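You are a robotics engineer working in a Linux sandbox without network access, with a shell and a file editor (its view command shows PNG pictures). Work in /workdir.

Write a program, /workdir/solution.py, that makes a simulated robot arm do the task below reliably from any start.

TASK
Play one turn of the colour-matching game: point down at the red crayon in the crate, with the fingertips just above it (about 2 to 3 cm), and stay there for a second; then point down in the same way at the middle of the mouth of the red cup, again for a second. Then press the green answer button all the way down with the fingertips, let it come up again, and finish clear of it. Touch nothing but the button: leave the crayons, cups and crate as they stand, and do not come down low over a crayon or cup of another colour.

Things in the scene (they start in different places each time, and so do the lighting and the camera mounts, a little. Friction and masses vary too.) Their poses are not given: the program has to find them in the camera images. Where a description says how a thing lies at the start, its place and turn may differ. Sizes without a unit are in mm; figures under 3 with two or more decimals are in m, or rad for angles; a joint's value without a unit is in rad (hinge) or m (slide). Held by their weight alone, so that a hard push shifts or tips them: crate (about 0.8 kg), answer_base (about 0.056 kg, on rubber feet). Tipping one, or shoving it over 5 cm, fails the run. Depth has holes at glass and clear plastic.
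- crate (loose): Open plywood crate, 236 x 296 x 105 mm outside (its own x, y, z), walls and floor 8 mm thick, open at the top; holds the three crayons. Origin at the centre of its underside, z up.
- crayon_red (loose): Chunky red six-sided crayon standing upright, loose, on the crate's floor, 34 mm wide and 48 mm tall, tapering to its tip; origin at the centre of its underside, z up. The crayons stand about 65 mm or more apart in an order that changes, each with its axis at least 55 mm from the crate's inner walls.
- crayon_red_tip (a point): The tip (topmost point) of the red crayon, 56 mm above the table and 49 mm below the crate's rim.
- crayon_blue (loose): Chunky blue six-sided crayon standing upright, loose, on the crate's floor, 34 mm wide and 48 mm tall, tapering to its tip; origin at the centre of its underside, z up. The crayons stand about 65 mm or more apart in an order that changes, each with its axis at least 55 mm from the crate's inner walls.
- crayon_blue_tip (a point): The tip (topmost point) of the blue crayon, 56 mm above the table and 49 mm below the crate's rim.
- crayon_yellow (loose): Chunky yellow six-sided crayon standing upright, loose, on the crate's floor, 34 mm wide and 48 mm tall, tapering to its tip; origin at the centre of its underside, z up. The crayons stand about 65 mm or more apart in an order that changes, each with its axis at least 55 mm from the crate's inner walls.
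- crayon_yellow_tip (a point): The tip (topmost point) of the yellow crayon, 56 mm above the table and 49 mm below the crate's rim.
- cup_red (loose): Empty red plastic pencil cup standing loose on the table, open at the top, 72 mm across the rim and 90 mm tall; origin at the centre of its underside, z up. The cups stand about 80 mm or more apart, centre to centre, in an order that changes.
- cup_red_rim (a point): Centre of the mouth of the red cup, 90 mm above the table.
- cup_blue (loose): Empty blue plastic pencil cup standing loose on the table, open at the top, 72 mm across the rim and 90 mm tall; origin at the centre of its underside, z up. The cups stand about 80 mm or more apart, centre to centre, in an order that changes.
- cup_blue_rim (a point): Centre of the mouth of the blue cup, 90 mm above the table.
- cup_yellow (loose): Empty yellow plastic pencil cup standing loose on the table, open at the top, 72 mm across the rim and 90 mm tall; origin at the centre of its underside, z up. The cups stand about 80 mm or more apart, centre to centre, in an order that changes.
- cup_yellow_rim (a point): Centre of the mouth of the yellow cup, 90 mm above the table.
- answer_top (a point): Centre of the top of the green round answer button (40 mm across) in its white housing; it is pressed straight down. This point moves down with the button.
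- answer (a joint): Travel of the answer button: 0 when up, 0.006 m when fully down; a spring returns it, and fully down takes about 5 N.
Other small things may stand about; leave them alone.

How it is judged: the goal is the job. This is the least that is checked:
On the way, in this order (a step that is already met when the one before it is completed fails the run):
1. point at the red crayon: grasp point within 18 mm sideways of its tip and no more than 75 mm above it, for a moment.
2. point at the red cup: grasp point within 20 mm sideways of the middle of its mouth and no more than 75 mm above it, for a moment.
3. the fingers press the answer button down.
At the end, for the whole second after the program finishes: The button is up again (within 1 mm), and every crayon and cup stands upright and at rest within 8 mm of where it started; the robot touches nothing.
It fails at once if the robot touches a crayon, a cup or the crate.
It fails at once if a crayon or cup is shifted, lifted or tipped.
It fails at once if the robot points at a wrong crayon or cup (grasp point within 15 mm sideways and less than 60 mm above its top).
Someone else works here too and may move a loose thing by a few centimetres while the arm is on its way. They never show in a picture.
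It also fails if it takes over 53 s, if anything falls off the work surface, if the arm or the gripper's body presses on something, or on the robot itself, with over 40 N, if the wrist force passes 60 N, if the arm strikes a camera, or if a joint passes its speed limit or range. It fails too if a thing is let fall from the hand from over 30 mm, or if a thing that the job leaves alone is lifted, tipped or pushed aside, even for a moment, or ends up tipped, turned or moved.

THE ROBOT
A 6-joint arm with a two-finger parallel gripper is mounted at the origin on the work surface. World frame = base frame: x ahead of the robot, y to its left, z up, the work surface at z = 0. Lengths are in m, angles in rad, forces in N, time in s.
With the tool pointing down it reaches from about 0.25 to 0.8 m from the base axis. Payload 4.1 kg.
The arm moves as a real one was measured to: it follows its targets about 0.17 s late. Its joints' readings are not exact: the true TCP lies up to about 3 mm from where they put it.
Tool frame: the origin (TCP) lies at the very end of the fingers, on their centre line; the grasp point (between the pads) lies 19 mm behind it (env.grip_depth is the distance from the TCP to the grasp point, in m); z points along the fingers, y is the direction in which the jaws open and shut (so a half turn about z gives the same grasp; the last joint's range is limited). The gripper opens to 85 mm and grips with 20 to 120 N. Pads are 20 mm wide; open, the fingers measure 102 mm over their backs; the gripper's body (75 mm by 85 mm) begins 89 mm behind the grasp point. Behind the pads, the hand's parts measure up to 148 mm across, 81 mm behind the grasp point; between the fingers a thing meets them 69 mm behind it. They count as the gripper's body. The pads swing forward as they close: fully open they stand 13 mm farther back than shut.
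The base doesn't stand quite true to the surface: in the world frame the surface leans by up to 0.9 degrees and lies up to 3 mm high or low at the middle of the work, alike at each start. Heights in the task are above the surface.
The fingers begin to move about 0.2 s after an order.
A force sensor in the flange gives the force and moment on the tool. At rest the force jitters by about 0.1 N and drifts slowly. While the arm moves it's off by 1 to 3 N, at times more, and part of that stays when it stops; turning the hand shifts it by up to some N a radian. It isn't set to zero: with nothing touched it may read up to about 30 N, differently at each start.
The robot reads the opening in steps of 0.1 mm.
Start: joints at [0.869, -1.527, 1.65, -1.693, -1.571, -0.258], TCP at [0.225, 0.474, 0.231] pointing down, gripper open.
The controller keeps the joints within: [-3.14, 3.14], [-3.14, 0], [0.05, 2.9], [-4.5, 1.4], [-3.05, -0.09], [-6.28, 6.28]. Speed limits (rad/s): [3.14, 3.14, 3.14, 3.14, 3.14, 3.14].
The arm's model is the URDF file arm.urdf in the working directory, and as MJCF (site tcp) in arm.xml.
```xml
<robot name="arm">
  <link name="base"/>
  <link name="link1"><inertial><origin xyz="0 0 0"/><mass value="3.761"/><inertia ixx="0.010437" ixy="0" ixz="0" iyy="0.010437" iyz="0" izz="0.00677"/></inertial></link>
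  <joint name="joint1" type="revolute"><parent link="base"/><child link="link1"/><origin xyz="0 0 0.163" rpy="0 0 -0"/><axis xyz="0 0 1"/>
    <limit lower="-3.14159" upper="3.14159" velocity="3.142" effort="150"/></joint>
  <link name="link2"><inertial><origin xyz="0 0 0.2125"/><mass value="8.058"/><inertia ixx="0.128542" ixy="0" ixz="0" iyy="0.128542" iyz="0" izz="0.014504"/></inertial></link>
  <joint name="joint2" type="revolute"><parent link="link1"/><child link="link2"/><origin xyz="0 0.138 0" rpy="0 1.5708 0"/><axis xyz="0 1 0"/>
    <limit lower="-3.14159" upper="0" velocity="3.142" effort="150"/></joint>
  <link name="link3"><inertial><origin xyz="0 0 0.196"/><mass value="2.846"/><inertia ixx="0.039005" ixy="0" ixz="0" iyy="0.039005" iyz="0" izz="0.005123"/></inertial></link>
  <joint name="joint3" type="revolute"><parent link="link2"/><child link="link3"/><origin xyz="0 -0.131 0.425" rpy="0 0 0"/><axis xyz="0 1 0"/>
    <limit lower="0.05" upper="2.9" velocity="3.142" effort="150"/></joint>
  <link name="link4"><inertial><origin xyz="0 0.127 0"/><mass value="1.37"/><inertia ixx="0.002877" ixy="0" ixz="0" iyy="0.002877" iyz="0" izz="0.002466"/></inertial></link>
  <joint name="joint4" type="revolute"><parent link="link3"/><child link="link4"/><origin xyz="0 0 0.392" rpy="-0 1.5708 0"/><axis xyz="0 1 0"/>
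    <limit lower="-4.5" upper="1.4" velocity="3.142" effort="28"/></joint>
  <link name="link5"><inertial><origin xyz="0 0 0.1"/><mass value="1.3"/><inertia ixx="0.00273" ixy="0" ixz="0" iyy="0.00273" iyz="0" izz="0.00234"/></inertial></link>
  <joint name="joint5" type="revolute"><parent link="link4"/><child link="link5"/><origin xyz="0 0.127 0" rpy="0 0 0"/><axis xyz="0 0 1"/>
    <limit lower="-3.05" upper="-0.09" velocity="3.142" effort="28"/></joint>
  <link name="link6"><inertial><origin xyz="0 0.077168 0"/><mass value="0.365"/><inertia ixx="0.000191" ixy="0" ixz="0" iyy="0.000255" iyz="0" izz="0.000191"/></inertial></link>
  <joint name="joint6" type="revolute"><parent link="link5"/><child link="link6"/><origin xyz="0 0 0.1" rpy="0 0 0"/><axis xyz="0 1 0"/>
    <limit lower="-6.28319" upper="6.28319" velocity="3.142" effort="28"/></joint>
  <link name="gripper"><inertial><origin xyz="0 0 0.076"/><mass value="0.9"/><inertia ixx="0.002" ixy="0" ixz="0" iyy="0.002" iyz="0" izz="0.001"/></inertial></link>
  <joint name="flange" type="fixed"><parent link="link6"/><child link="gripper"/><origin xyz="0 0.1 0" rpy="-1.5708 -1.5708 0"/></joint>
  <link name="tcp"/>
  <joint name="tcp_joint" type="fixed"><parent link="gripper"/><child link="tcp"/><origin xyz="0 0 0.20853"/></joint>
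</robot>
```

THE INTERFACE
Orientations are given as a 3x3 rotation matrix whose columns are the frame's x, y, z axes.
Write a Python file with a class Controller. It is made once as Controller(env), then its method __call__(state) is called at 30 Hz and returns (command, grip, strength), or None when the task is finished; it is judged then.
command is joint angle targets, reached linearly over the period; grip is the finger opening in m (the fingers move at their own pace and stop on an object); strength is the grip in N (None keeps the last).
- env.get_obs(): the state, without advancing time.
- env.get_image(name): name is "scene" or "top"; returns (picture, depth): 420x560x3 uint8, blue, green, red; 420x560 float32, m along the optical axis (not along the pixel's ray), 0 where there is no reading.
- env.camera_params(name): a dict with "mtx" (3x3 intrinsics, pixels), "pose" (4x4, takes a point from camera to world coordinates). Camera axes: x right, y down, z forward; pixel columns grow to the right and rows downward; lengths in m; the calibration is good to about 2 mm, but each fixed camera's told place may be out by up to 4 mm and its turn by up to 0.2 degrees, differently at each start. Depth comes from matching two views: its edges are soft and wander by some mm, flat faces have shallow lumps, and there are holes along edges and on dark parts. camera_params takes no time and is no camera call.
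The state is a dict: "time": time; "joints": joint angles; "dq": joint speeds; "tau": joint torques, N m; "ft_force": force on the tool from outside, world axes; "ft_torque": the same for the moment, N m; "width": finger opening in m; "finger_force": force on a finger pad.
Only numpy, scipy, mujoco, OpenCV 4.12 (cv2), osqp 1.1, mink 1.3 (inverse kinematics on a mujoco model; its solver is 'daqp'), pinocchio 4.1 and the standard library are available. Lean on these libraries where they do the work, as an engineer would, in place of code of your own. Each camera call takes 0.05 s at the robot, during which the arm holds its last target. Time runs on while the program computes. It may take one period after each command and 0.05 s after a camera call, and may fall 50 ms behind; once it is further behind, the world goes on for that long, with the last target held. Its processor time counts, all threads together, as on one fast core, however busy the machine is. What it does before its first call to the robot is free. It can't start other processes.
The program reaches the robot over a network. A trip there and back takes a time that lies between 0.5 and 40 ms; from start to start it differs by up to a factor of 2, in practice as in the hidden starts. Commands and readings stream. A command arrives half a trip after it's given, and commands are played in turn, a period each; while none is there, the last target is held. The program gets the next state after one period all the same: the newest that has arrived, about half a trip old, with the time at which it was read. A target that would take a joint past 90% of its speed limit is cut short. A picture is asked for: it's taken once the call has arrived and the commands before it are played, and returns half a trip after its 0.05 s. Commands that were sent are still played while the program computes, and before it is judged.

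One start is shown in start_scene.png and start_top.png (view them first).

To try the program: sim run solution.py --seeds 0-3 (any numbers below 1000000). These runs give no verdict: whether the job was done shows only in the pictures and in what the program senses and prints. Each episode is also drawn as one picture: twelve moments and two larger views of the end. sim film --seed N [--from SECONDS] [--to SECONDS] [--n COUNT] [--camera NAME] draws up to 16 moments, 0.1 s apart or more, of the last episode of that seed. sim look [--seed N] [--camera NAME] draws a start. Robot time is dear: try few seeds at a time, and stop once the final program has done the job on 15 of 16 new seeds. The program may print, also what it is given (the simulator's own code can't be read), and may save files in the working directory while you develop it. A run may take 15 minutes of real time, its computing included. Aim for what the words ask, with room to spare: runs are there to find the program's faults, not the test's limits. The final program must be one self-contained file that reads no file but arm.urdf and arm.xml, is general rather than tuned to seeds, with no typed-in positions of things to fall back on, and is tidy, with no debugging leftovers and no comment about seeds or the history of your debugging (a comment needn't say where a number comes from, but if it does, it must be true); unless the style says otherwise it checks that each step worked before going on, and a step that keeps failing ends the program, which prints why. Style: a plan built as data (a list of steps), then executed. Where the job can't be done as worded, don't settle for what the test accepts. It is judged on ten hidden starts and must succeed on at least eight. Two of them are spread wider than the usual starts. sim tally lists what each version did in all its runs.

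View /workdir/start_scene.png

View /workdir/start_top.png

```bash
cd /workdir; ls -la; cat arm.xml; sim --help; sim run --help; sim look --help
```

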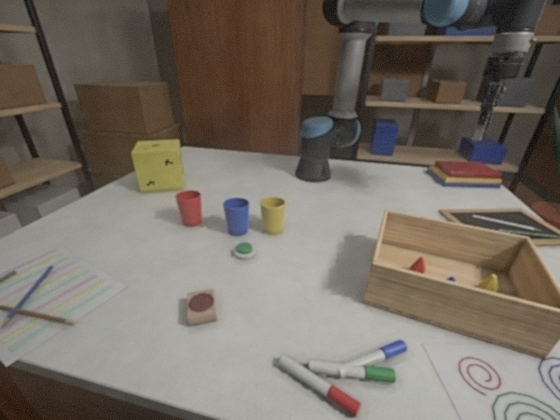

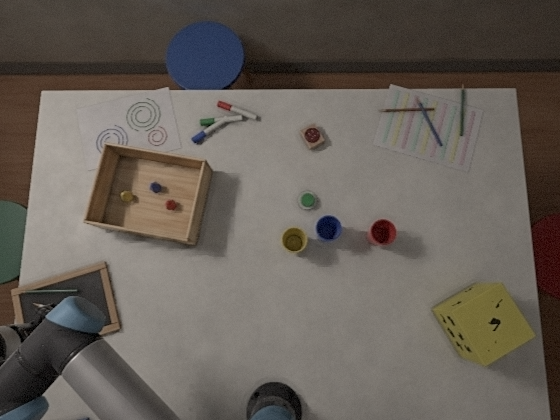

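```text
total 648
drwxr-xr-x  3 agent agent   4096 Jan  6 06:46 .
drwxr-xr-x 23 root  root    4096 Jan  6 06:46 ..
-rw-r--r--  1 agent agent   2854 Jan  1  1970 arm.urdf
-rw-r--r--  1 agent agent   1909 Jan  1  1970 arm.xml
drwxr-xr-x  2 agent agent   4096 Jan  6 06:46 pics
-rw-r--r--  1 agent agent 322366 Jan  1  1970 start_scene.png
-rw-r--r--  1 agent agent 316997 Jan  1  1970 start_top.png
<mujoco model="arm">
  <compiler angle="radian" eulerseq="XYZ"/>
  <worldbody>
    <body name="link1" pos="0 0 0.163" euler="0 0 -0">
      <joint name="joint1" axis="0 0 1" range="-3.14159 3.14159" armature="2.92"/>
      <inertial pos="0 0 0" mass="3.761" fullinertia="0.010437 0.010437 0.00677 0 0 0"/>
      <body name="link2" pos="0 0.138 0" euler="0 1.5708 0">
        <joint name="joint2" axis="0 1 0" range="-3.14159 0" armature="2.92"/>
        <inertial pos="0 0 0.2125" mass="8.058" fullinertia="0.128542 0.128542 0.014504 0 0 0"/>
        <body name="link3" pos="0 -0.131 0.425" euler="0 0 0">
          <joint name="joint3" axis="0 1 0" range="0.05 2.9" armature="2.59"/>
          <inertial pos="0 0 0.196" mass="2.846" fullinertia="0.039005 0.039005 0.005123 0 0 0"/>
          <body name="link4" pos="0 0 0.392" euler="-0 1.5708 0">
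            <joint name="joint4" axis="0 1 0" range="-4.5 1.4" armature="0.303"/>
            <inertial pos="0 0.127 0" mass="1.37" fullinertia="0.002877 0.002877 0.002466 0 0 0"/>
            <body name="link5" pos="0 0.127 0" euler="0 0 0">
              <joint name="joint5" axis="0 0 1" range="-3.05 -0.09" armature="0.298"/>
              <inertial pos="0 0 0.1" mass="1.3" fullinertia="0.00273 0.00273 0.00234 0 0 0"/>
              <body name="link6" pos="0 0 0.1" euler="0 0 0">
                <joint name="joint6" axis="0 1 0" range="-6.28319 6.28319" armature="0.292"/>
                <inertial pos="0 0.077168 0" mass="0.365" fullinertia="0.000191 0.000255 0.000191 0 0 0"/>
                <body name="gripper" pos="0 0.1 0" euler="-1.5708 -1.5708 0">
                  <inertial pos="0 0 0.076" mass="0.9" diaginertia="0.002 0.002 0.001"/>
                  <site name="tcp" pos="0 0 0.20853"/>
                </body>
              </body>
            </body>
          </body>
        </body>
      </body>
    </body>
  </worldbody>
</mujoco>usage: sim [-h] {run,look,film,tally} ...

positional arguments:
  {run,look,film,tally}

options:
  -h, --help            show this help message and exit
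usage: sim run [-h] [--seeds SEEDS] [--film] program

positional arguments:
  program

options:
  -h, --help     show this help message and exit
  --seeds SEEDS
  --film
usage: sim look [-h] [--seed SEED] [--camera CAMERA]

options:
  -h, --help       show this help message and exit
  --seed SEED
  --camera CAMERA
```

```bash
cd /workdir; mkdir -p data; cat > grab.py <<'E'
import numpy as np, pickle, time, os
class Controller:
    def __init__(s, env):
        s.env=env
        d={}
        d['obs']=env.get_obs()
        for n in ('top','scene'):
            d[n]=[env.get_image(n) for _ in range(4)]
            d[n+'_p']=env.camera_params(n)
        k=len(os.listdir('data'))
        pickle.dump(d,open(f'data/{k}.pkl','wb'))
        print(k,d['obs'],d['top_p'],d['scene_p'],env.grip_depth, env.get_obs()['time'])
    def __call__(s,st): return None
E
time sim run grab.py --seeds 0-5; ls data pics
```

```text
seed 0: ran (1.83 s)
  peaks (forces smoothed over 0.04 s; joint_speed as a share of its limit): {'wrist_N': 0.02, 'joint_speed': 0.0}
  printed:
    0 {'time': 0.0, 'joints': array([ 0.868896, -1.527108,  1.649604, -1.6932  , -1.5708  , -0.258108]), 'dq': array([ 0.00023798, -0.00026007, -0.00058783, -0.0009758 , -0.00024933,
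            0.00019598]), 'tau': array([ 5.14674737e-02, -2.51885204e+01, -2.29353819e+01, -2.54213774e+00,
           -1.34910061e-02,  1.10135039e-02]), 'ft_force': array([ 2.62061858,  4.41184627, -7.34997413]), 'ft_torque': array([ 0.10230812, -0.14231281, -0.04745644]), 'finger_force': 0.0, 'width': 0.08536500000000001} {'mtx': array([[409.65231478,   0.        , 282.95094787],
           [  0.        , 409.65231478, 215.67842425],
           [  0.        ,   0.        ,   1.        ]]), 'pose': array([[-0.00586237, -0.98063461,  0.19575849,  0.31180086],
           [-0.99996642,  0.00686989,  0.00446818, -0.04115824],
           [-0.00572649, -0.19572572, -0.98064196,  1.20057873],
           [ 0.        ,  0.        ,  0.        ,  1.        ]])} {'mtx': array([[281.50088404,   0.        , 276.23434264],
           [  0.        , 281.50088404, 215.40518694],
           [  0.        ,   0.        ,   1.        ]]), 'pose': array([[-0.22379044,  0.50696874, -0.83240647,  1.12482387],
           [ 0.97454977,  0.12784182, -0.18414455,  0.11135372],
           [ 0.01306083, -0.85243133, -0.52267605,  0.44957479],
           [ 0.        ,  0.        ,  0.        ,  1.        ]])} 0.0188 0.525
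seed 1: ran (1.87 s)
  peaks (forces smoothed over 0.04 s; joint_speed as a share of its limit): {'wrist_N': 0.02, 'joint_speed': 0.0}
  printed:
    1 {'time': 0.0, 'joints': array([ 0.868896, -1.527096,  1.649604, -1.6932  , -1.5708  , -0.258096]), 'dq': array([-2.40202343e-04,  7.70127793e-05, -4.85837275e-04, -7.16788893e-04,
            1.08129958e-03,  7.99337200e-04]), 'tau': array([ 5.74523422e-02, -2.52247109e+01, -2.29217223e+01, -2.53803913e+00,
            1.70065517e-02,  2.56747948e-02]), 'ft_force': array([ 0.4843299 , -4.65154587, -1.90731307]), 'ft_torque': array([-0.03281131,  0.02850484, -0.05331495]), 'finger_force': 0.0, 'width': 0.08536500000000001} {'mtx': array([[409.65231478,   0.        , 282.95094787],
           [  0.        , 409.65231478, 215.67842425],
           [  0.        ,   0.        ,   1.        ]]), 'pose': array([[-0.04165172, -0.9781668 ,  0.20360461,  0.29672526],
           [-0.99900982,  0.04396202,  0.00683534, -0.03151208],
           [-0.01563697, -0.2031183 , -0.97902934,  1.22327107],
           [ 0.        ,  0.        ,  0.        ,  1.        ]])} {'mtx': array([[281.50088404,   0.        , 276.23434264],
           [  0.        , 281.50088404, 215.40518694],
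           [  0.        ,   0.        ,   1.        ]]), 'pose': array([[-0.17345337,  0.48024028, -0.8598158 ,  1.12682157],
           [ 0.98473155,  0.09765189, -0.14411067,  0.08963206],
           [ 0.01475489, -0.87168422, -0.4898458 ,  0.41295408],
           [ 0.        ,  0.        ,  0.        ,  1.        ]])} 0.0188 0.5583
seed 2: ran (1.91 s)
  peaks (forces smoothed over 0.04 s; joint_speed as a share of its limit): {'wrist_N': 0.02, 'joint_speed': 0.0}
  printed:
    3 {'time': 0.0, 'joints': array([ 0.868908, -1.527096,  1.649604, -1.6932  , -1.5708  , -0.258096]), 'dq': array([-0.00032643, -0.00035472,  0.00054438, -0.00043852,  0.00074624,
           -0.00031248]), 'tau': array([ 5.15666193e-02, -2.52490385e+01, -2.29364604e+01, -2.54268793e+00,
           -1.09867475e-02, -1.99062263e-02]), 'ft_force': array([-0.20152445, -1.40616272, -6.42613634]), 'ft_torque': array([ 0.06308995,  0.08393403, -0.01836854]), 'finger_force': 0.0, 'width': 0.08536500000000001} {'mtx': array([[409.65231478,   0.        , 282.95094787],
           [  0.        , 409.65231478, 215.67842425],
           [  0.        ,   0.        ,   1.        ]]), 'pose': array([[ 0.01461971, -0.98003196,  0.19830183,  0.30639538],
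           [-0.99967371, -0.01848068, -0.01763335, -0.01362414],
           [ 0.020946  , -0.19797933, -0.97998237,  1.22649973],
           [ 0.        ,  0.        ,  0.        ,  1.        ]])} {'mtx': array([[281.50088404,   0.        , 276.23434264],
           [  0.        , 281.50088404, 215.40518694],
           [  0.        ,   0.        ,   1.        ]]), 'pose': array([[-0.23616824,  0.49633505, -0.83538978,  1.14479631],
           [ 0.97159805,  0.10744055, -0.21084061,  0.11599152],
           [-0.01489285, -0.86145693, -0.50761221,  0.43739967],
           [ 0.        ,  0.        ,  0.        ,  1.        ]])} 0.0188 0.6
seed 3: ran (1.9 s)
  peaks (forces smoothed over 0.04 s; joint_speed as a share of its limit): {'wrist_N': 0.02, 'joint_speed': 0.0}
  printed:
    2 {'time': 0.0, 'joints': array([ 0.868908, -1.527096,  1.649604, -1.6932  , -1.570788, -0.258096]), 'dq': array([-0.00044031,  0.00030061,  0.00018033, -0.00030087,  0.00019064,
           -0.00015009]), 'tau': array([ 2.84674624e-02, -2.52899113e+01, -2.29426780e+01, -2.51172496e+00,
            2.03676273e-03, -3.98378408e-03]), 'ft_force': array([2.2178926 , 0.29001489, 0.79100519]), 'ft_torque': array([-0.00217852, -0.03059984, -0.00458818]), 'finger_force': 0.0, 'width': 0.08536500000000001} {'mtx': array([[409.65231478,   0.        , 282.95094787],
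           [  0.        , 409.65231478, 215.67842425],
           [  0.        ,   0.        ,   1.        ]]), 'pose': array([[ 0.02305468, -0.98529806,  0.16928146,  0.31965538],
           [-0.99962147, -0.02017638,  0.01870379, -0.03055659],
           [-0.01501332, -0.16964859, -0.98539026,  1.2277292 ],
           [ 0.        ,  0.        ,  0.        ,  1.        ]])} {'mtx': array([[281.50088404,   0.        , 276.23434264],
           [  0.        , 281.50088404, 215.40518694],
           [  0.        ,   0.        ,   1.        ]]), 'pose': array([[-2.15000481e-01,  5.00400556e-01, -8.38673999e-01,
             1.14336734e+00],
           [ 9.76613798e-01,  1.10631027e-01, -1.84353645e-01,
             1.00091018e-01],
           [ 5.32699168e-04, -8.58696722e-01, -5.12483811e-01,
             4.38406860e-01],
           [ 0.00000000e+00,  0.00000000e+00,  0.00000000e+00,
             1.00000000e+00]])} 0.0188 0.5917
seed 4: ran (1.84 s)
  peaks (forces smoothed over 0.04 s; joint_speed as a share of its limit): {'wrist_N': 0.02, 'joint_speed': 0.0}
  printed:
    5 {'time': 0.0, 'joints': array([ 0.868908, -1.527096,  1.649604, -1.6932  , -1.5708  , -0.258096]), 'dq': array([-1.83380890e-04,  1.18861348e-04, -9.20333980e-05, -9.96669361e-04,
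            8.08740407e-06,  3.60467521e-04]), 'tau': array([ 4.67535141e-02, -2.52704521e+01, -2.29428017e+01, -2.53174335e+00,
           -3.56685724e-02, -1.51285837e-02]), 'ft_force': array([-5.85884771, -0.76195647, -1.61590371]), 'ft_torque': array([-0.00300778,  0.17813735, -0.05056766]), 'finger_force': 0.0, 'width': 0.08536500000000001} {'mtx': array([[409.65231478,   0.        , 282.95094787],
           [  0.        , 409.65231478, 215.67842425],
           [  0.        ,   0.        ,   1.        ]]), 'pose': array([[ 0.09396818, -0.97429752,  0.2047299 ,  0.29736317],
           [-0.99556917, -0.09124361,  0.02272947, -0.04435648],
           [-0.00346497, -0.20595863, -0.97855457,  1.22743828],
           [ 0.        ,  0.        ,  0.        ,  1.        ]])} {'mtx': array([[281.50088404,   0.        , 276.23434264],
           [  0.        , 281.50088404, 215.40518694],
           [  0.        ,   0.        ,   1.        ]]), 'pose': array([[-2.03985421e-01,  4.75019072e-01, -8.56006325e-01,
             1.14115615e+00],
           [ 9.78973379e-01,  9.80533341e-02, -1.78876123e-01,
             1.25795054e-01],
           [-1.03529596e-03, -8.74495526e-01, -4.85032477e-01,
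             4.36525109e-01],
           [ 0.00000000e+00,  0.00000000e+00,  0.00000000e+00,
             1.00000000e+00]])} 0.0188 0.5333
seed 5: ran (1.84 s)
  peaks (forces smoothed over 0.04 s; joint_speed as a share of its limit): {'wrist_N': 0.02, 'joint_speed': 0.0}
  printed:
    4 {'time': 0.0, 'joints': array([ 0.868908, -1.527108,  1.649604, -1.693212, -1.5708  , -0.258108]), 'dq': array([ 8.00926393e-05,  6.84900889e-04, -2.32468796e-04, -1.30518939e-03,
            5.40362618e-04,  1.85108469e-04]), 'tau': array([ 4.94834189e-02, -2.53210346e+01, -2.29704449e+01, -2.51902289e+00,
           -4.30759101e-02,  1.28229169e-02]), 'ft_force': array([ 0.74958769, -5.09461717, -1.09015989]), 'ft_torque': array([-0.32359744, -0.0954661 ,  0.20644904]), 'finger_force': 0.0, 'width': 0.08536500000000001} {'mtx': array([[409.65231478,   0.        , 282.95094787],
           [  0.        , 409.65231478, 215.67842425],
           [  0.        ,   0.        ,   1.        ]]), 'pose': array([[-0.01469508, -0.98141663,  0.1913255 ,  0.30565643],
           [-0.99985313,  0.01273544, -0.01146817, -0.01895124],
           [ 0.00881844, -0.19146593, -0.98145964,  1.214731  ],
           [ 0.        ,  0.        ,  0.        ,  1.        ]])} {'mtx': array([[281.50088404,   0.        , 276.23434264],
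           [  0.        , 281.50088404, 215.40518694],
           [  0.        ,   0.        ,   1.        ]]), 'pose': array([[-0.22532201,  0.48548561, -0.84470925,  1.13022651],
           [ 0.97391715,  0.13603708, -0.18160204,  0.09798548],
           [ 0.02674661, -0.86359576, -0.5034749 ,  0.43618934],
           [ 0.        ,  0.        ,  0.        ,  1.        ]])} 0.0188 0.5333
6 run
data:
0.pkl
1.pkl
2.pkl
3.pkl
4.pkl
5.pkl

pics:

real	0m13.366s
user	0m0.027s
sys	0m0.004s
```

```bash
cd /workdir; cat > v.py <<'E'
import pickle,numpy as np,cv2
rows=[]
for k in range(6):
    d=pickle.load(open(f'data/{k}.pkl','rb'))
    rows.append(np.hstack([d['top'][0][0],d['scene'][0][0]]))
cv2.imwrite('a.png',np.vstack([np.hstack(rows[:2]),np.hstack(rows[2:4]),np.hstack(rows[4:])]))
d=pickle.load(open('data/0.pkl','rb'))
o=[]
for n in('top','scene'):
    im,z=d[n][0];p=d[n+'_p'];K=p['mtx'];T=p['pose']
    v,u=np.mgrid[:420,:560]
    P=np.dstack([(u-K[0,2])/K[0,0]*z,(v-K[1,2])/K[1,1]*z,z])@T[:3,:3].T+T[:3,3]
    h=cv2.applyColorMap(np.clip((P[...,2]+.02)/.14*255,0,255).astype('u1'),cv2.COLORMAP_TURBO);h[z==0]=0
    sl=(slice(120,280),slice(70,420)) if n=='top' else (slice(170,330),slice(160,510))
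    o.append(cv2.resize(np.vstack([im[sl],h[sl]]),None,fx=3,fy=3,interpolation=cv2.INTER_NEAREST))
    zs=np.array([x[1] for x in d[n]]);ok=(zs>0).all(0)
    print(np.median(zs.std(0)[ok]), np.array([x[0] for x in d[n]]).std(0).mean())
cv2.imwrite('b.png',np.hstack(o))
E
python3 v.py
```

View /workdir/a.png

View /workdir/b.png

```text
0.0022298864 1.7787869528796247
0.0014140112 1.7937606495348148
```

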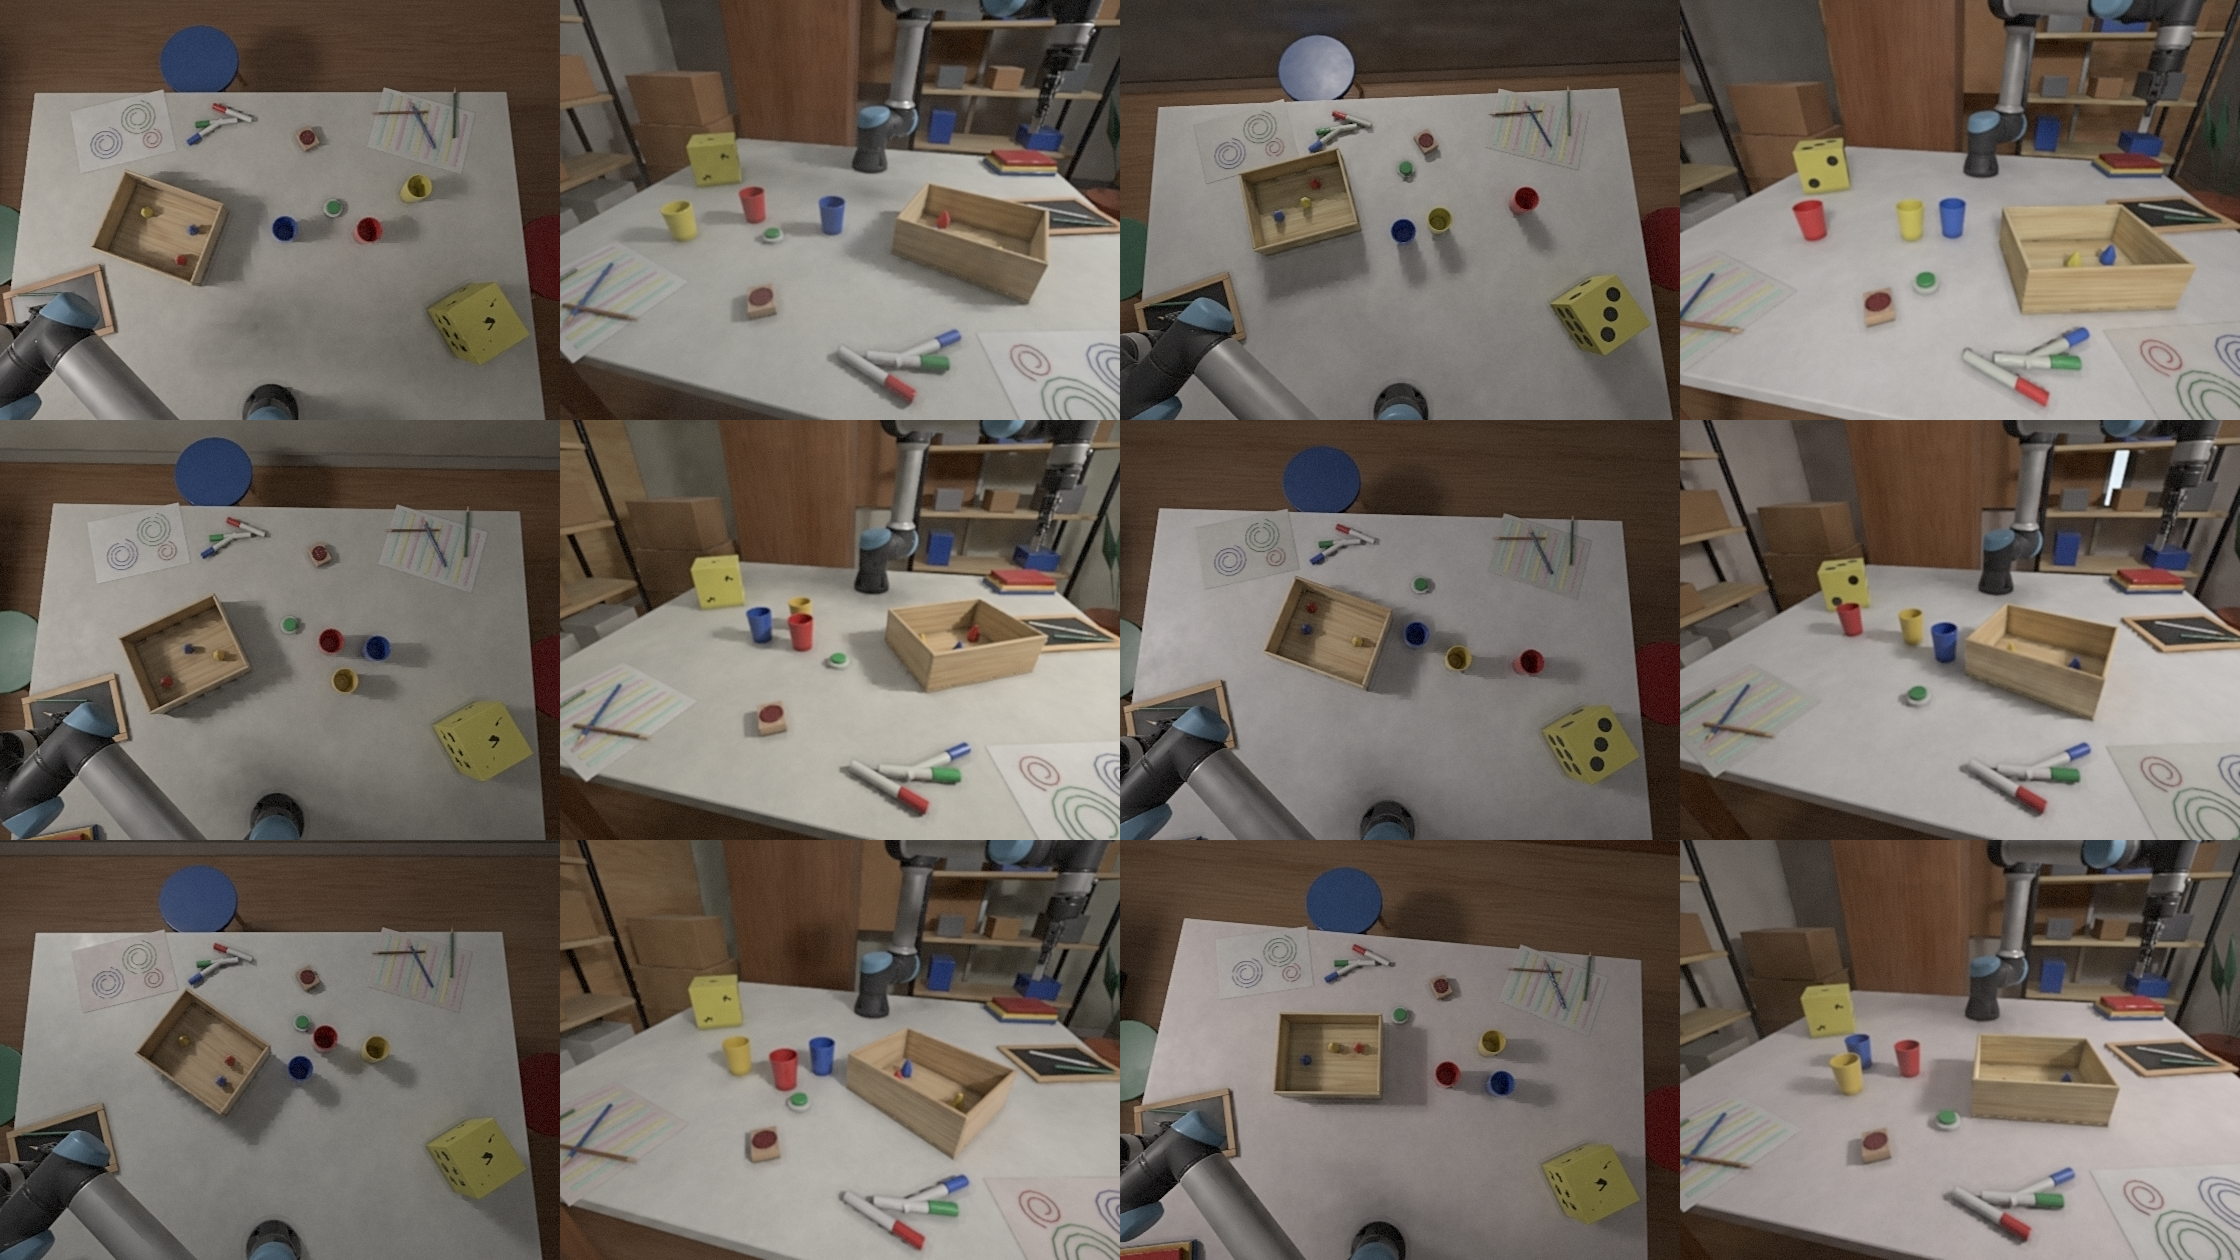

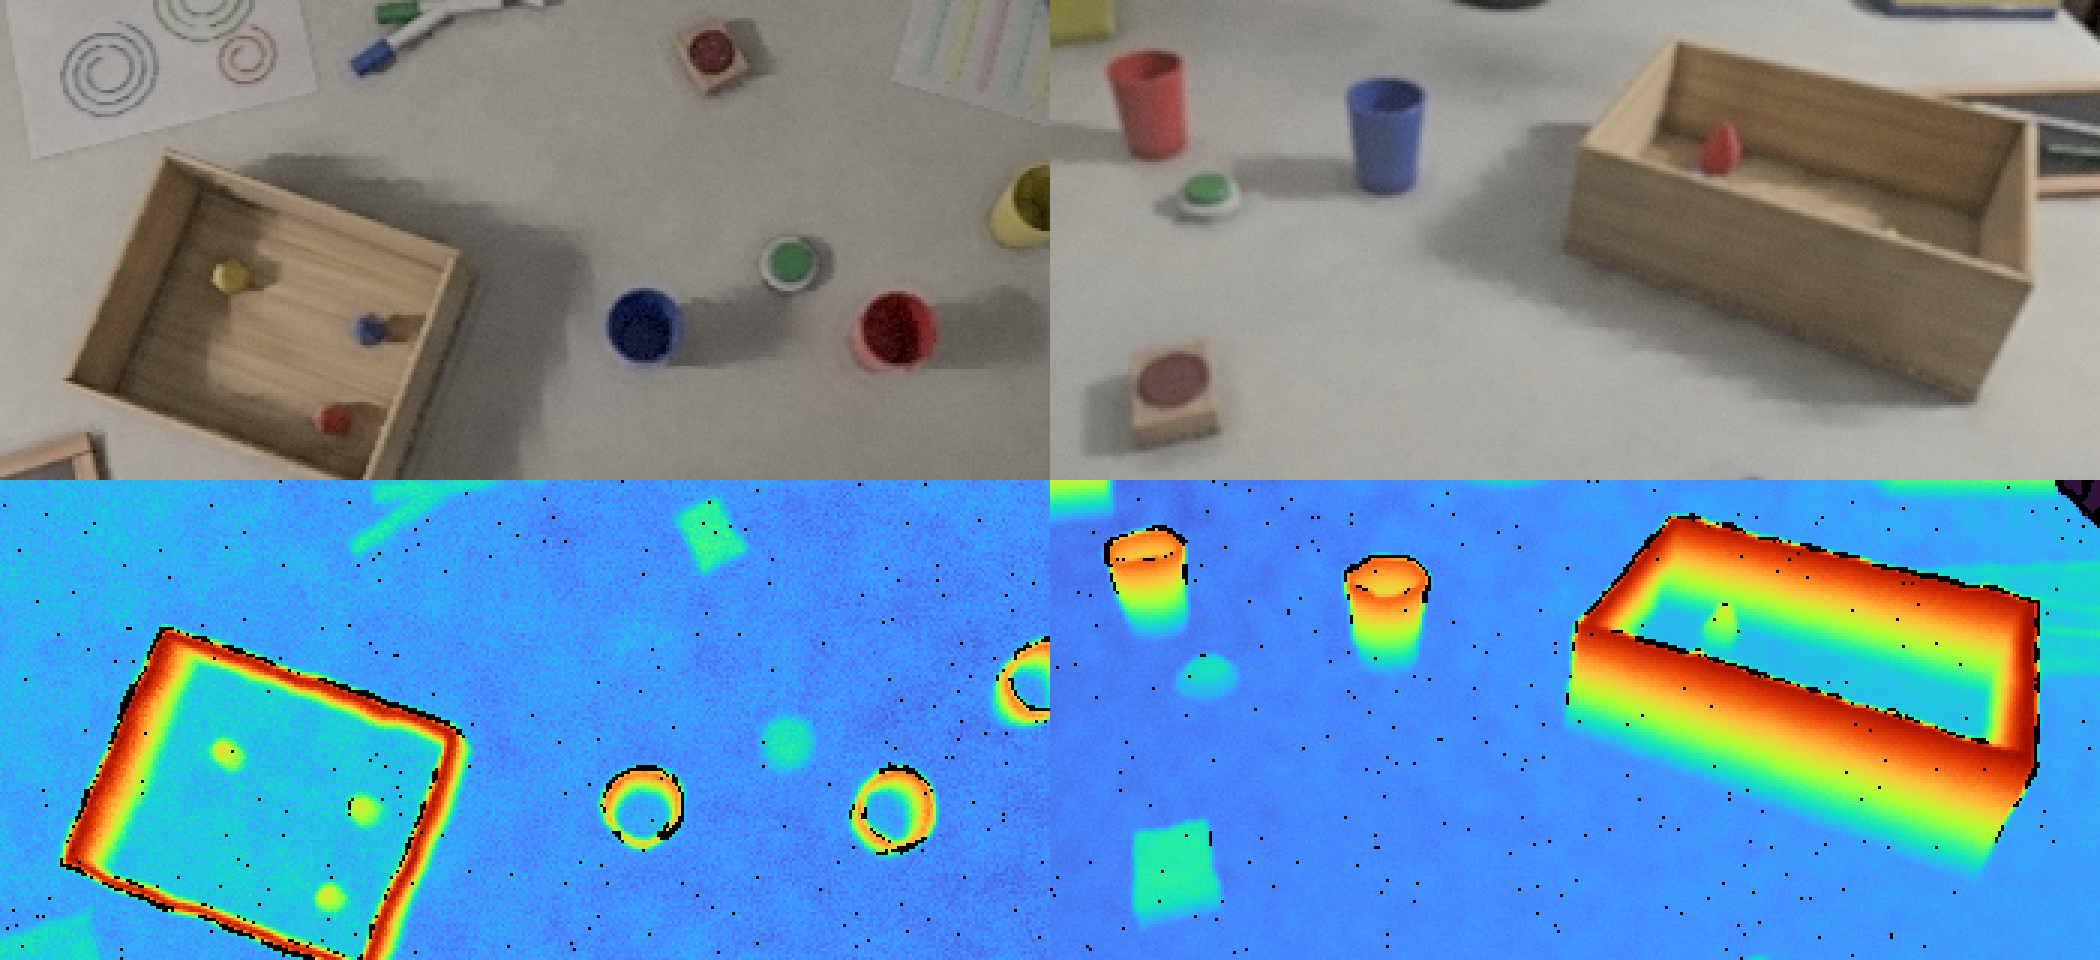

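```bash
cd /workdir; cat > m.py <<'E'
import pickle,numpy as np,cv2
np.set_printoptions(precision=4,suppress=True,linewidth=200)
for k in range(6):
  d=pickle.load(open(f'data/{k}.pkl','rb'))
  for n in('top','scene'):
    im,z=d[n][0];p=d[n+'_p'];K=p['mtx'];T=p['pose']
    v,u=np.mgrid[:420,:560]
    P=np.dstack([(u-K[0,2])/K[0,0]*z,(v-K[1,2])/K[1,1]*z,z])@T[:3,:3].T+T[:3,3]
    m=(z>0)&(abs(P[...,2])<.03)&(P[...,0]>.2)&(P[...,0]<.85)&(abs(P[...,1])<.55)
    Q=P[m];A=np.c_[Q[:,0]-.55,Q[:,1],np.ones(len(Q))];w=np.ones(len(Q),bool)
    for t in(.01,.006,.004,.004,.004):
        c=np.linalg.lstsq(A[w],Q[w,2],rcond=None)[0];w=abs(A@c-Q[:,2])<t
    H=P[...,2]-(c[0]*(P[...,0]-.55)+c[1]*P[...,1]+c[2])
    print(k,n,'plane',c)
    hsv=cv2.cvtColor(cv2.GaussianBlur(im,(3,3),0),cv2.COLOR_BGR2HSV).astype(int)
    ws=(z>0)&(H>-.01)&(H<.12)&(P[...,0]>.2)&(P[...,0]<.95)&(abs(P[...,1])<.6)
    for nm,mm in(('red',((hsv[...,0]<7)|(hsv[...,0]>170))&(hsv[...,1]>120)),('green',(hsv[...,0]>45)&(hsv[...,0]<90)&(hsv[...,1]>60))):
        N,L,st,ce=cv2.connectedComponentsWithStats((mm&ws).astype('u1'))
        for i in range(1,N):
            if st[i,4]>20:
                b=L==i; print('   ',nm,st[i,4],P[b].mean(0)[:2],np.percentile(H[b],[10,50,90,100]),np.percentile(hsv[b][:,1],[10,50,90]),np.median(hsv[b],0))
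E
python3 m.py
python3 - <<'E'
import pickle,numpy as np,cv2
o=[]
for k,(a,b) in {0:((333,207),(212,235)),4:((303,184),(238,261)),5:((280,175),(267,279))}.items():
    d=pickle.load(open(f'/workdir/data/{k}.pkl','rb'))
    r=[]
    for n,(u,v) in(('top',a),('scene',b)):
        im=np.mean([x[0] for x in d[n]],0).astype('u1')
        r.append(cv2.resize(im[v-25:v+25,u-25:u+25],None,fx=8,fy=8,interpolation=cv2.INTER_CUBIC))
    o.append(np.vstack(r))
cv2.imwrite('/workdir/a.png',np.hstack(o))
E
```

View /workdir/a.png

```text
0 top plane [0.0024 0.0094 0.0072]
    red 44 [0.8886 0.1575] [0.0112 0.0167 0.0206 0.0231] [122.  128.  142.7] [  1. 128. 121.]
    red 43 [ 0.7789 -0.1161] [0.0232 0.0262 0.0302 0.0325] [121. 124. 133.] [  3. 124.  71.]
    red 436 [ 0.5017 -0.2825] [0.0058 0.0377 0.0738 0.0843] [146. 195. 233.] [  1. 195.  66.]
    red 54 [0.4166 0.2529] [0.0262 0.0376 0.0519 0.0548] [140.8 172.  179.7] [  5. 172.  98.]
    green 65 [0.8352 0.2109] [0.0105 0.016  0.0195 0.0219] [62.4 79.  88.6] [61. 79. 92.]
    green 108 [ 0.5712 -0.1835] [0.0178 0.0212 0.0239 0.0259] [ 67.7  90.  104. ] [63. 90. 96.]
0 scene plane [-0.0004  0.0103  0.005 ]
    red 456 [ 0.4972 -0.265 ] [0.031  0.0721 0.0846 0.0886] [124. 135. 150.] [  2. 135. 136.]
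    red 128 [0.4228 0.2556] [0.0173 0.0311 0.0461 0.052 ] [129.7 153.  161. ] [  4. 153. 128.]
    red 173 [0.8898 0.1593] [0.0166 0.0184 0.0196 0.0206] [121. 127. 131.] [  1. 127. 145.]
    green 68 [ 0.5716 -0.1829] [0.0193 0.0212 0.0224 0.0235] [63. 71. 82.] [ 61.5  71.  120. ]
    green 232 [0.8381 0.2105] [0.015  0.0179 0.0196 0.0224] [64.  75.  79.9] [ 63.   75.  122.5]
1 top plane [ 0.0024  0.0119 -0.0033]
    red 33 [0.8812 0.1694] [0.0127 0.0153 0.0189 0.021 ] [123.4 138.  149.6] [  2. 138.  93.]
    red 40 [0.6544 0.2384] [0.0242 0.0383 0.0483 0.052 ] [166. 179. 190.] [  5.  179.   75.5]
    red 387 [ 0.5807 -0.3918] [0.0064 0.0418 0.0769 0.086 ] [159.6 211.  229. ] [  1. 211.  63.]
    green 43 [0.829  0.2201] [0.0045 0.0141 0.0194 0.0229] [64.2 75.  92. ] [57. 75. 65.]
    green 109 [ 0.6967 -0.0372] [0.0149 0.0213 0.0248 0.027 ] [66. 81. 98.] [62. 81. 99.]
1 scene plane [ 0.0042  0.01   -0.002 ]
    red 886 [ 0.5843 -0.3728] [0.0188 0.0658 0.0843 0.0889] [140. 155. 179.] [  0. 155. 164.]
    red 221 [ 0.7861 -0.1089] [0.0252 0.0265 0.0275 0.0285] [121. 124. 128.] [  1. 124. 102.]
    red 401 [0.8936 0.159 ] [0.0118 0.0174 0.0197 0.0209] [132. 149. 155.] [  1. 149. 179.]
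    green 198 [ 0.7088 -0.0421] [0.0178 0.0214 0.0229 0.0242] [ 72. 102. 118.] [ 64. 102. 126.]
    green 351 [0.841  0.2109] [0.012  0.0173 0.0195 0.0206] [70. 87. 98.] [ 64.  87. 139.]
2 top plane [0.0028 0.0063 0.0019]
    red 45 [0.8873 0.1571] [0.0117 0.0175 0.0212 0.0253] [123.4 129.  136.6] [  2. 129. 114.]
    red 49 [ 0.779  -0.1121] [0.0254 0.0277 0.0307 0.0339] [123.6 129.  136.2] [  4. 129.  66.]
    red 405 [ 0.5136 -0.1496] [0.0038 0.019  0.0701 0.0783] [147. 187. 220.] [  1. 187.  60.]
    red 57 [0.3821 0.326 ] [0.03   0.042  0.0508 0.0519] [136.6 170.  179. ] [  5. 170.  82.]
    green 68 [0.8352 0.2093] [0.0082 0.0143 0.0198 0.0223] [65.7 82.  95. ] [ 62.  82. 102.]
    green 117 [ 0.5615 -0.0275] [0.019  0.0228 0.0258 0.0293] [ 68.  91. 109.] [ 63.  91. 105.]
2 scene plane [ 0.0049  0.0065 -0.0003]
    red 669 [ 0.5178 -0.1356] [0.0204 0.0674 0.0847 0.0889] [137.  152.  194.2] [  1. 152. 141.]
    red 102 [0.3914 0.3305] [0.0221 0.035  0.0478 0.0538] [160. 177. 190.] [  4. 177. 113.]
    red 190 [ 0.7861 -0.1097] [0.0254 0.0263 0.0273 0.029 ] [121. 124. 130.] [  2. 124. 103.]
    red 344 [0.8931 0.1599] [0.012  0.0172 0.0195 0.0213] [130.3 150.  158. ] [  1.  150.  141.5]
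    green 110 [ 0.5674 -0.0223] [0.0174 0.0209 0.0226 0.0237] [ 66.9  91.  108. ] [ 61.  91. 143.]
    green 352 [0.8405 0.2125] [0.0088 0.0165 0.0195 0.021 ] [ 69.   97.  108.9] [ 63.  97. 139.]
3 top plane [0.0056 0.0076 0.0028]
    red 35 [0.8916 0.1609] [0.012  0.0174 0.0218 0.0239] [124. 127. 131.] [  1. 127. 102.]
    red 42 [0.6269 0.2402] [0.0286 0.04   0.0488 0.0589] [158.5 180.  190. ] [  5.  180.   67.5]
    red 369 [ 0.4773 -0.413 ] [0.0066 0.0464 0.0792 0.0874] [152.8 198.  234. ] [  1. 198.  47.]
    green 52 [0.8381 0.2127] [0.0118 0.0151 0.0203 0.0213] [68.  80.  87.9] [62.  80.  81.5]
    green 97 [ 0.7132 -0.0865] [0.0167 0.0215 0.0245 0.0317] [ 65.2  91.  108. ] [63. 91. 80.]
3 scene plane [ 0.0036  0.0116 -0.0015]
    red 512 [ 0.4777 -0.3856] [0.02   0.0634 0.0827 0.088 ] [135. 149. 173.] [  1. 149. 130.]
    red 319 [0.8926 0.1604] [0.0125 0.0173 0.0191 0.0205] [131. 147. 152.] [  1. 147. 127.]
    green 146 [ 0.7133 -0.0829] [0.0189 0.0213 0.0226 0.0237] [ 68.5  89.5 102. ] [ 63.   89.5 114. ]
    green 303 [0.8403 0.2128] [0.0119 0.0172 0.0195 0.021 ] [68. 92. 99.] [ 63.  92. 115.]
4 top plane [ 0.0028  0.0083 -0.0021]
    red 42 [0.8873 0.1612] [0.0102 0.0152 0.0186 0.0209] [125.1 134.5 143.9] [  1.  134.5 105. ]
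    red 21 [ 0.771  -0.1162] [0.0247 0.0278 0.032  0.0325] [122. 125. 134.] [  4. 125.  63.]
    red 385 [ 0.5913 -0.1577] [0.0043 0.0334 0.0749 0.0846] [156. 207. 231.] [  1. 207.  50.]
    red 29 [0.5243 0.1233] [0.0343 0.0425 0.0511 0.0525] [141.  169.  180.6] [  5. 169.  81.]
    green 55 [0.8329 0.2109] [0.0102 0.0161 0.0192 0.0236] [66.4 83.  98.2] [64. 83. 83.]
    green 106 [ 0.6427 -0.0921] [0.0167 0.0205 0.0243 0.0259] [ 70.5  93.5 109. ] [64.  93.5 92. ]
4 scene plane [0.0017 0.0068 0.0013]
    red 818 [ 0.5921 -0.1466] [0.0218 0.0669 0.0854 0.089 ] [135. 153. 183.] [  1. 153. 143.]
    red 267 [ 0.7877 -0.1105] [0.0248 0.0261 0.0272 0.0284] [123. 126. 132.] [  1. 126.  91.]
    red 367 [0.8938 0.1591] [0.0128 0.0175 0.0193 0.022 ] [133.  156.  163.4] [  1. 156. 147.]
    green 136 [ 0.6508 -0.0904] [0.0178 0.0211 0.0224 0.0238] [ 71.5  93.  111. ] [ 63.  93. 122.]
    green 330 [0.8409 0.2114] [0.0119 0.0174 0.0194 0.0215] [71.  86.5 97. ] [ 64.   86.5 129. ]
5 top plane [ 0.0018  0.0074 -0.0032]
    red 42 [0.8851 0.1582] [0.0114 0.0168 0.0218 0.025 ] [124.1 131.  137.8] [  1.  131.  112.5]
    red 53 [ 0.7795 -0.1108] [0.0229 0.0264 0.0291 0.0316] [122.  129.  137.6] [  4. 129.  65.]
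    red 27 [0.5582 0.1191] [0.0358 0.0425 0.0514 0.054 ] [151.4 178.  186.8] [  6. 178.  98.]
    red 395 [ 0.5083 -0.1521] [0.0041 0.0202 0.0725 0.0814] [154.4 194.  225. ] [  1. 194.  59.]
    green 52 [0.8322 0.209 ] [0.0122 0.0163 0.0192 0.0211] [64.1 79.  91.9] [60.5 79.  84. ]
    green 98 [0.6795 0.0054] [0.0189 0.0226 0.0252 0.0284] [ 67.  89. 104.] [62.5 89.  89. ]
5 scene plane [0.0022 0.009  0.0017]
    red 514 [ 0.5084 -0.1387] [0.0235 0.0684 0.0845 0.0895] [124. 137. 152.] [  1. 137. 140.]
    red 328 [0.891  0.1602] [0.0121 0.0176 0.0196 0.0213] [129.7 147.  152. ] [  1.  147.  132.5]
    green 137 [0.6843 0.0088] [0.0197 0.021  0.022  0.0228] [64. 80. 90.] [ 62.  80. 125.]
    green 267 [0.8383 0.2124] [0.0126 0.0172 0.0194 0.0203] [65.6 83.  89. ] [ 63.  83. 120.]
```

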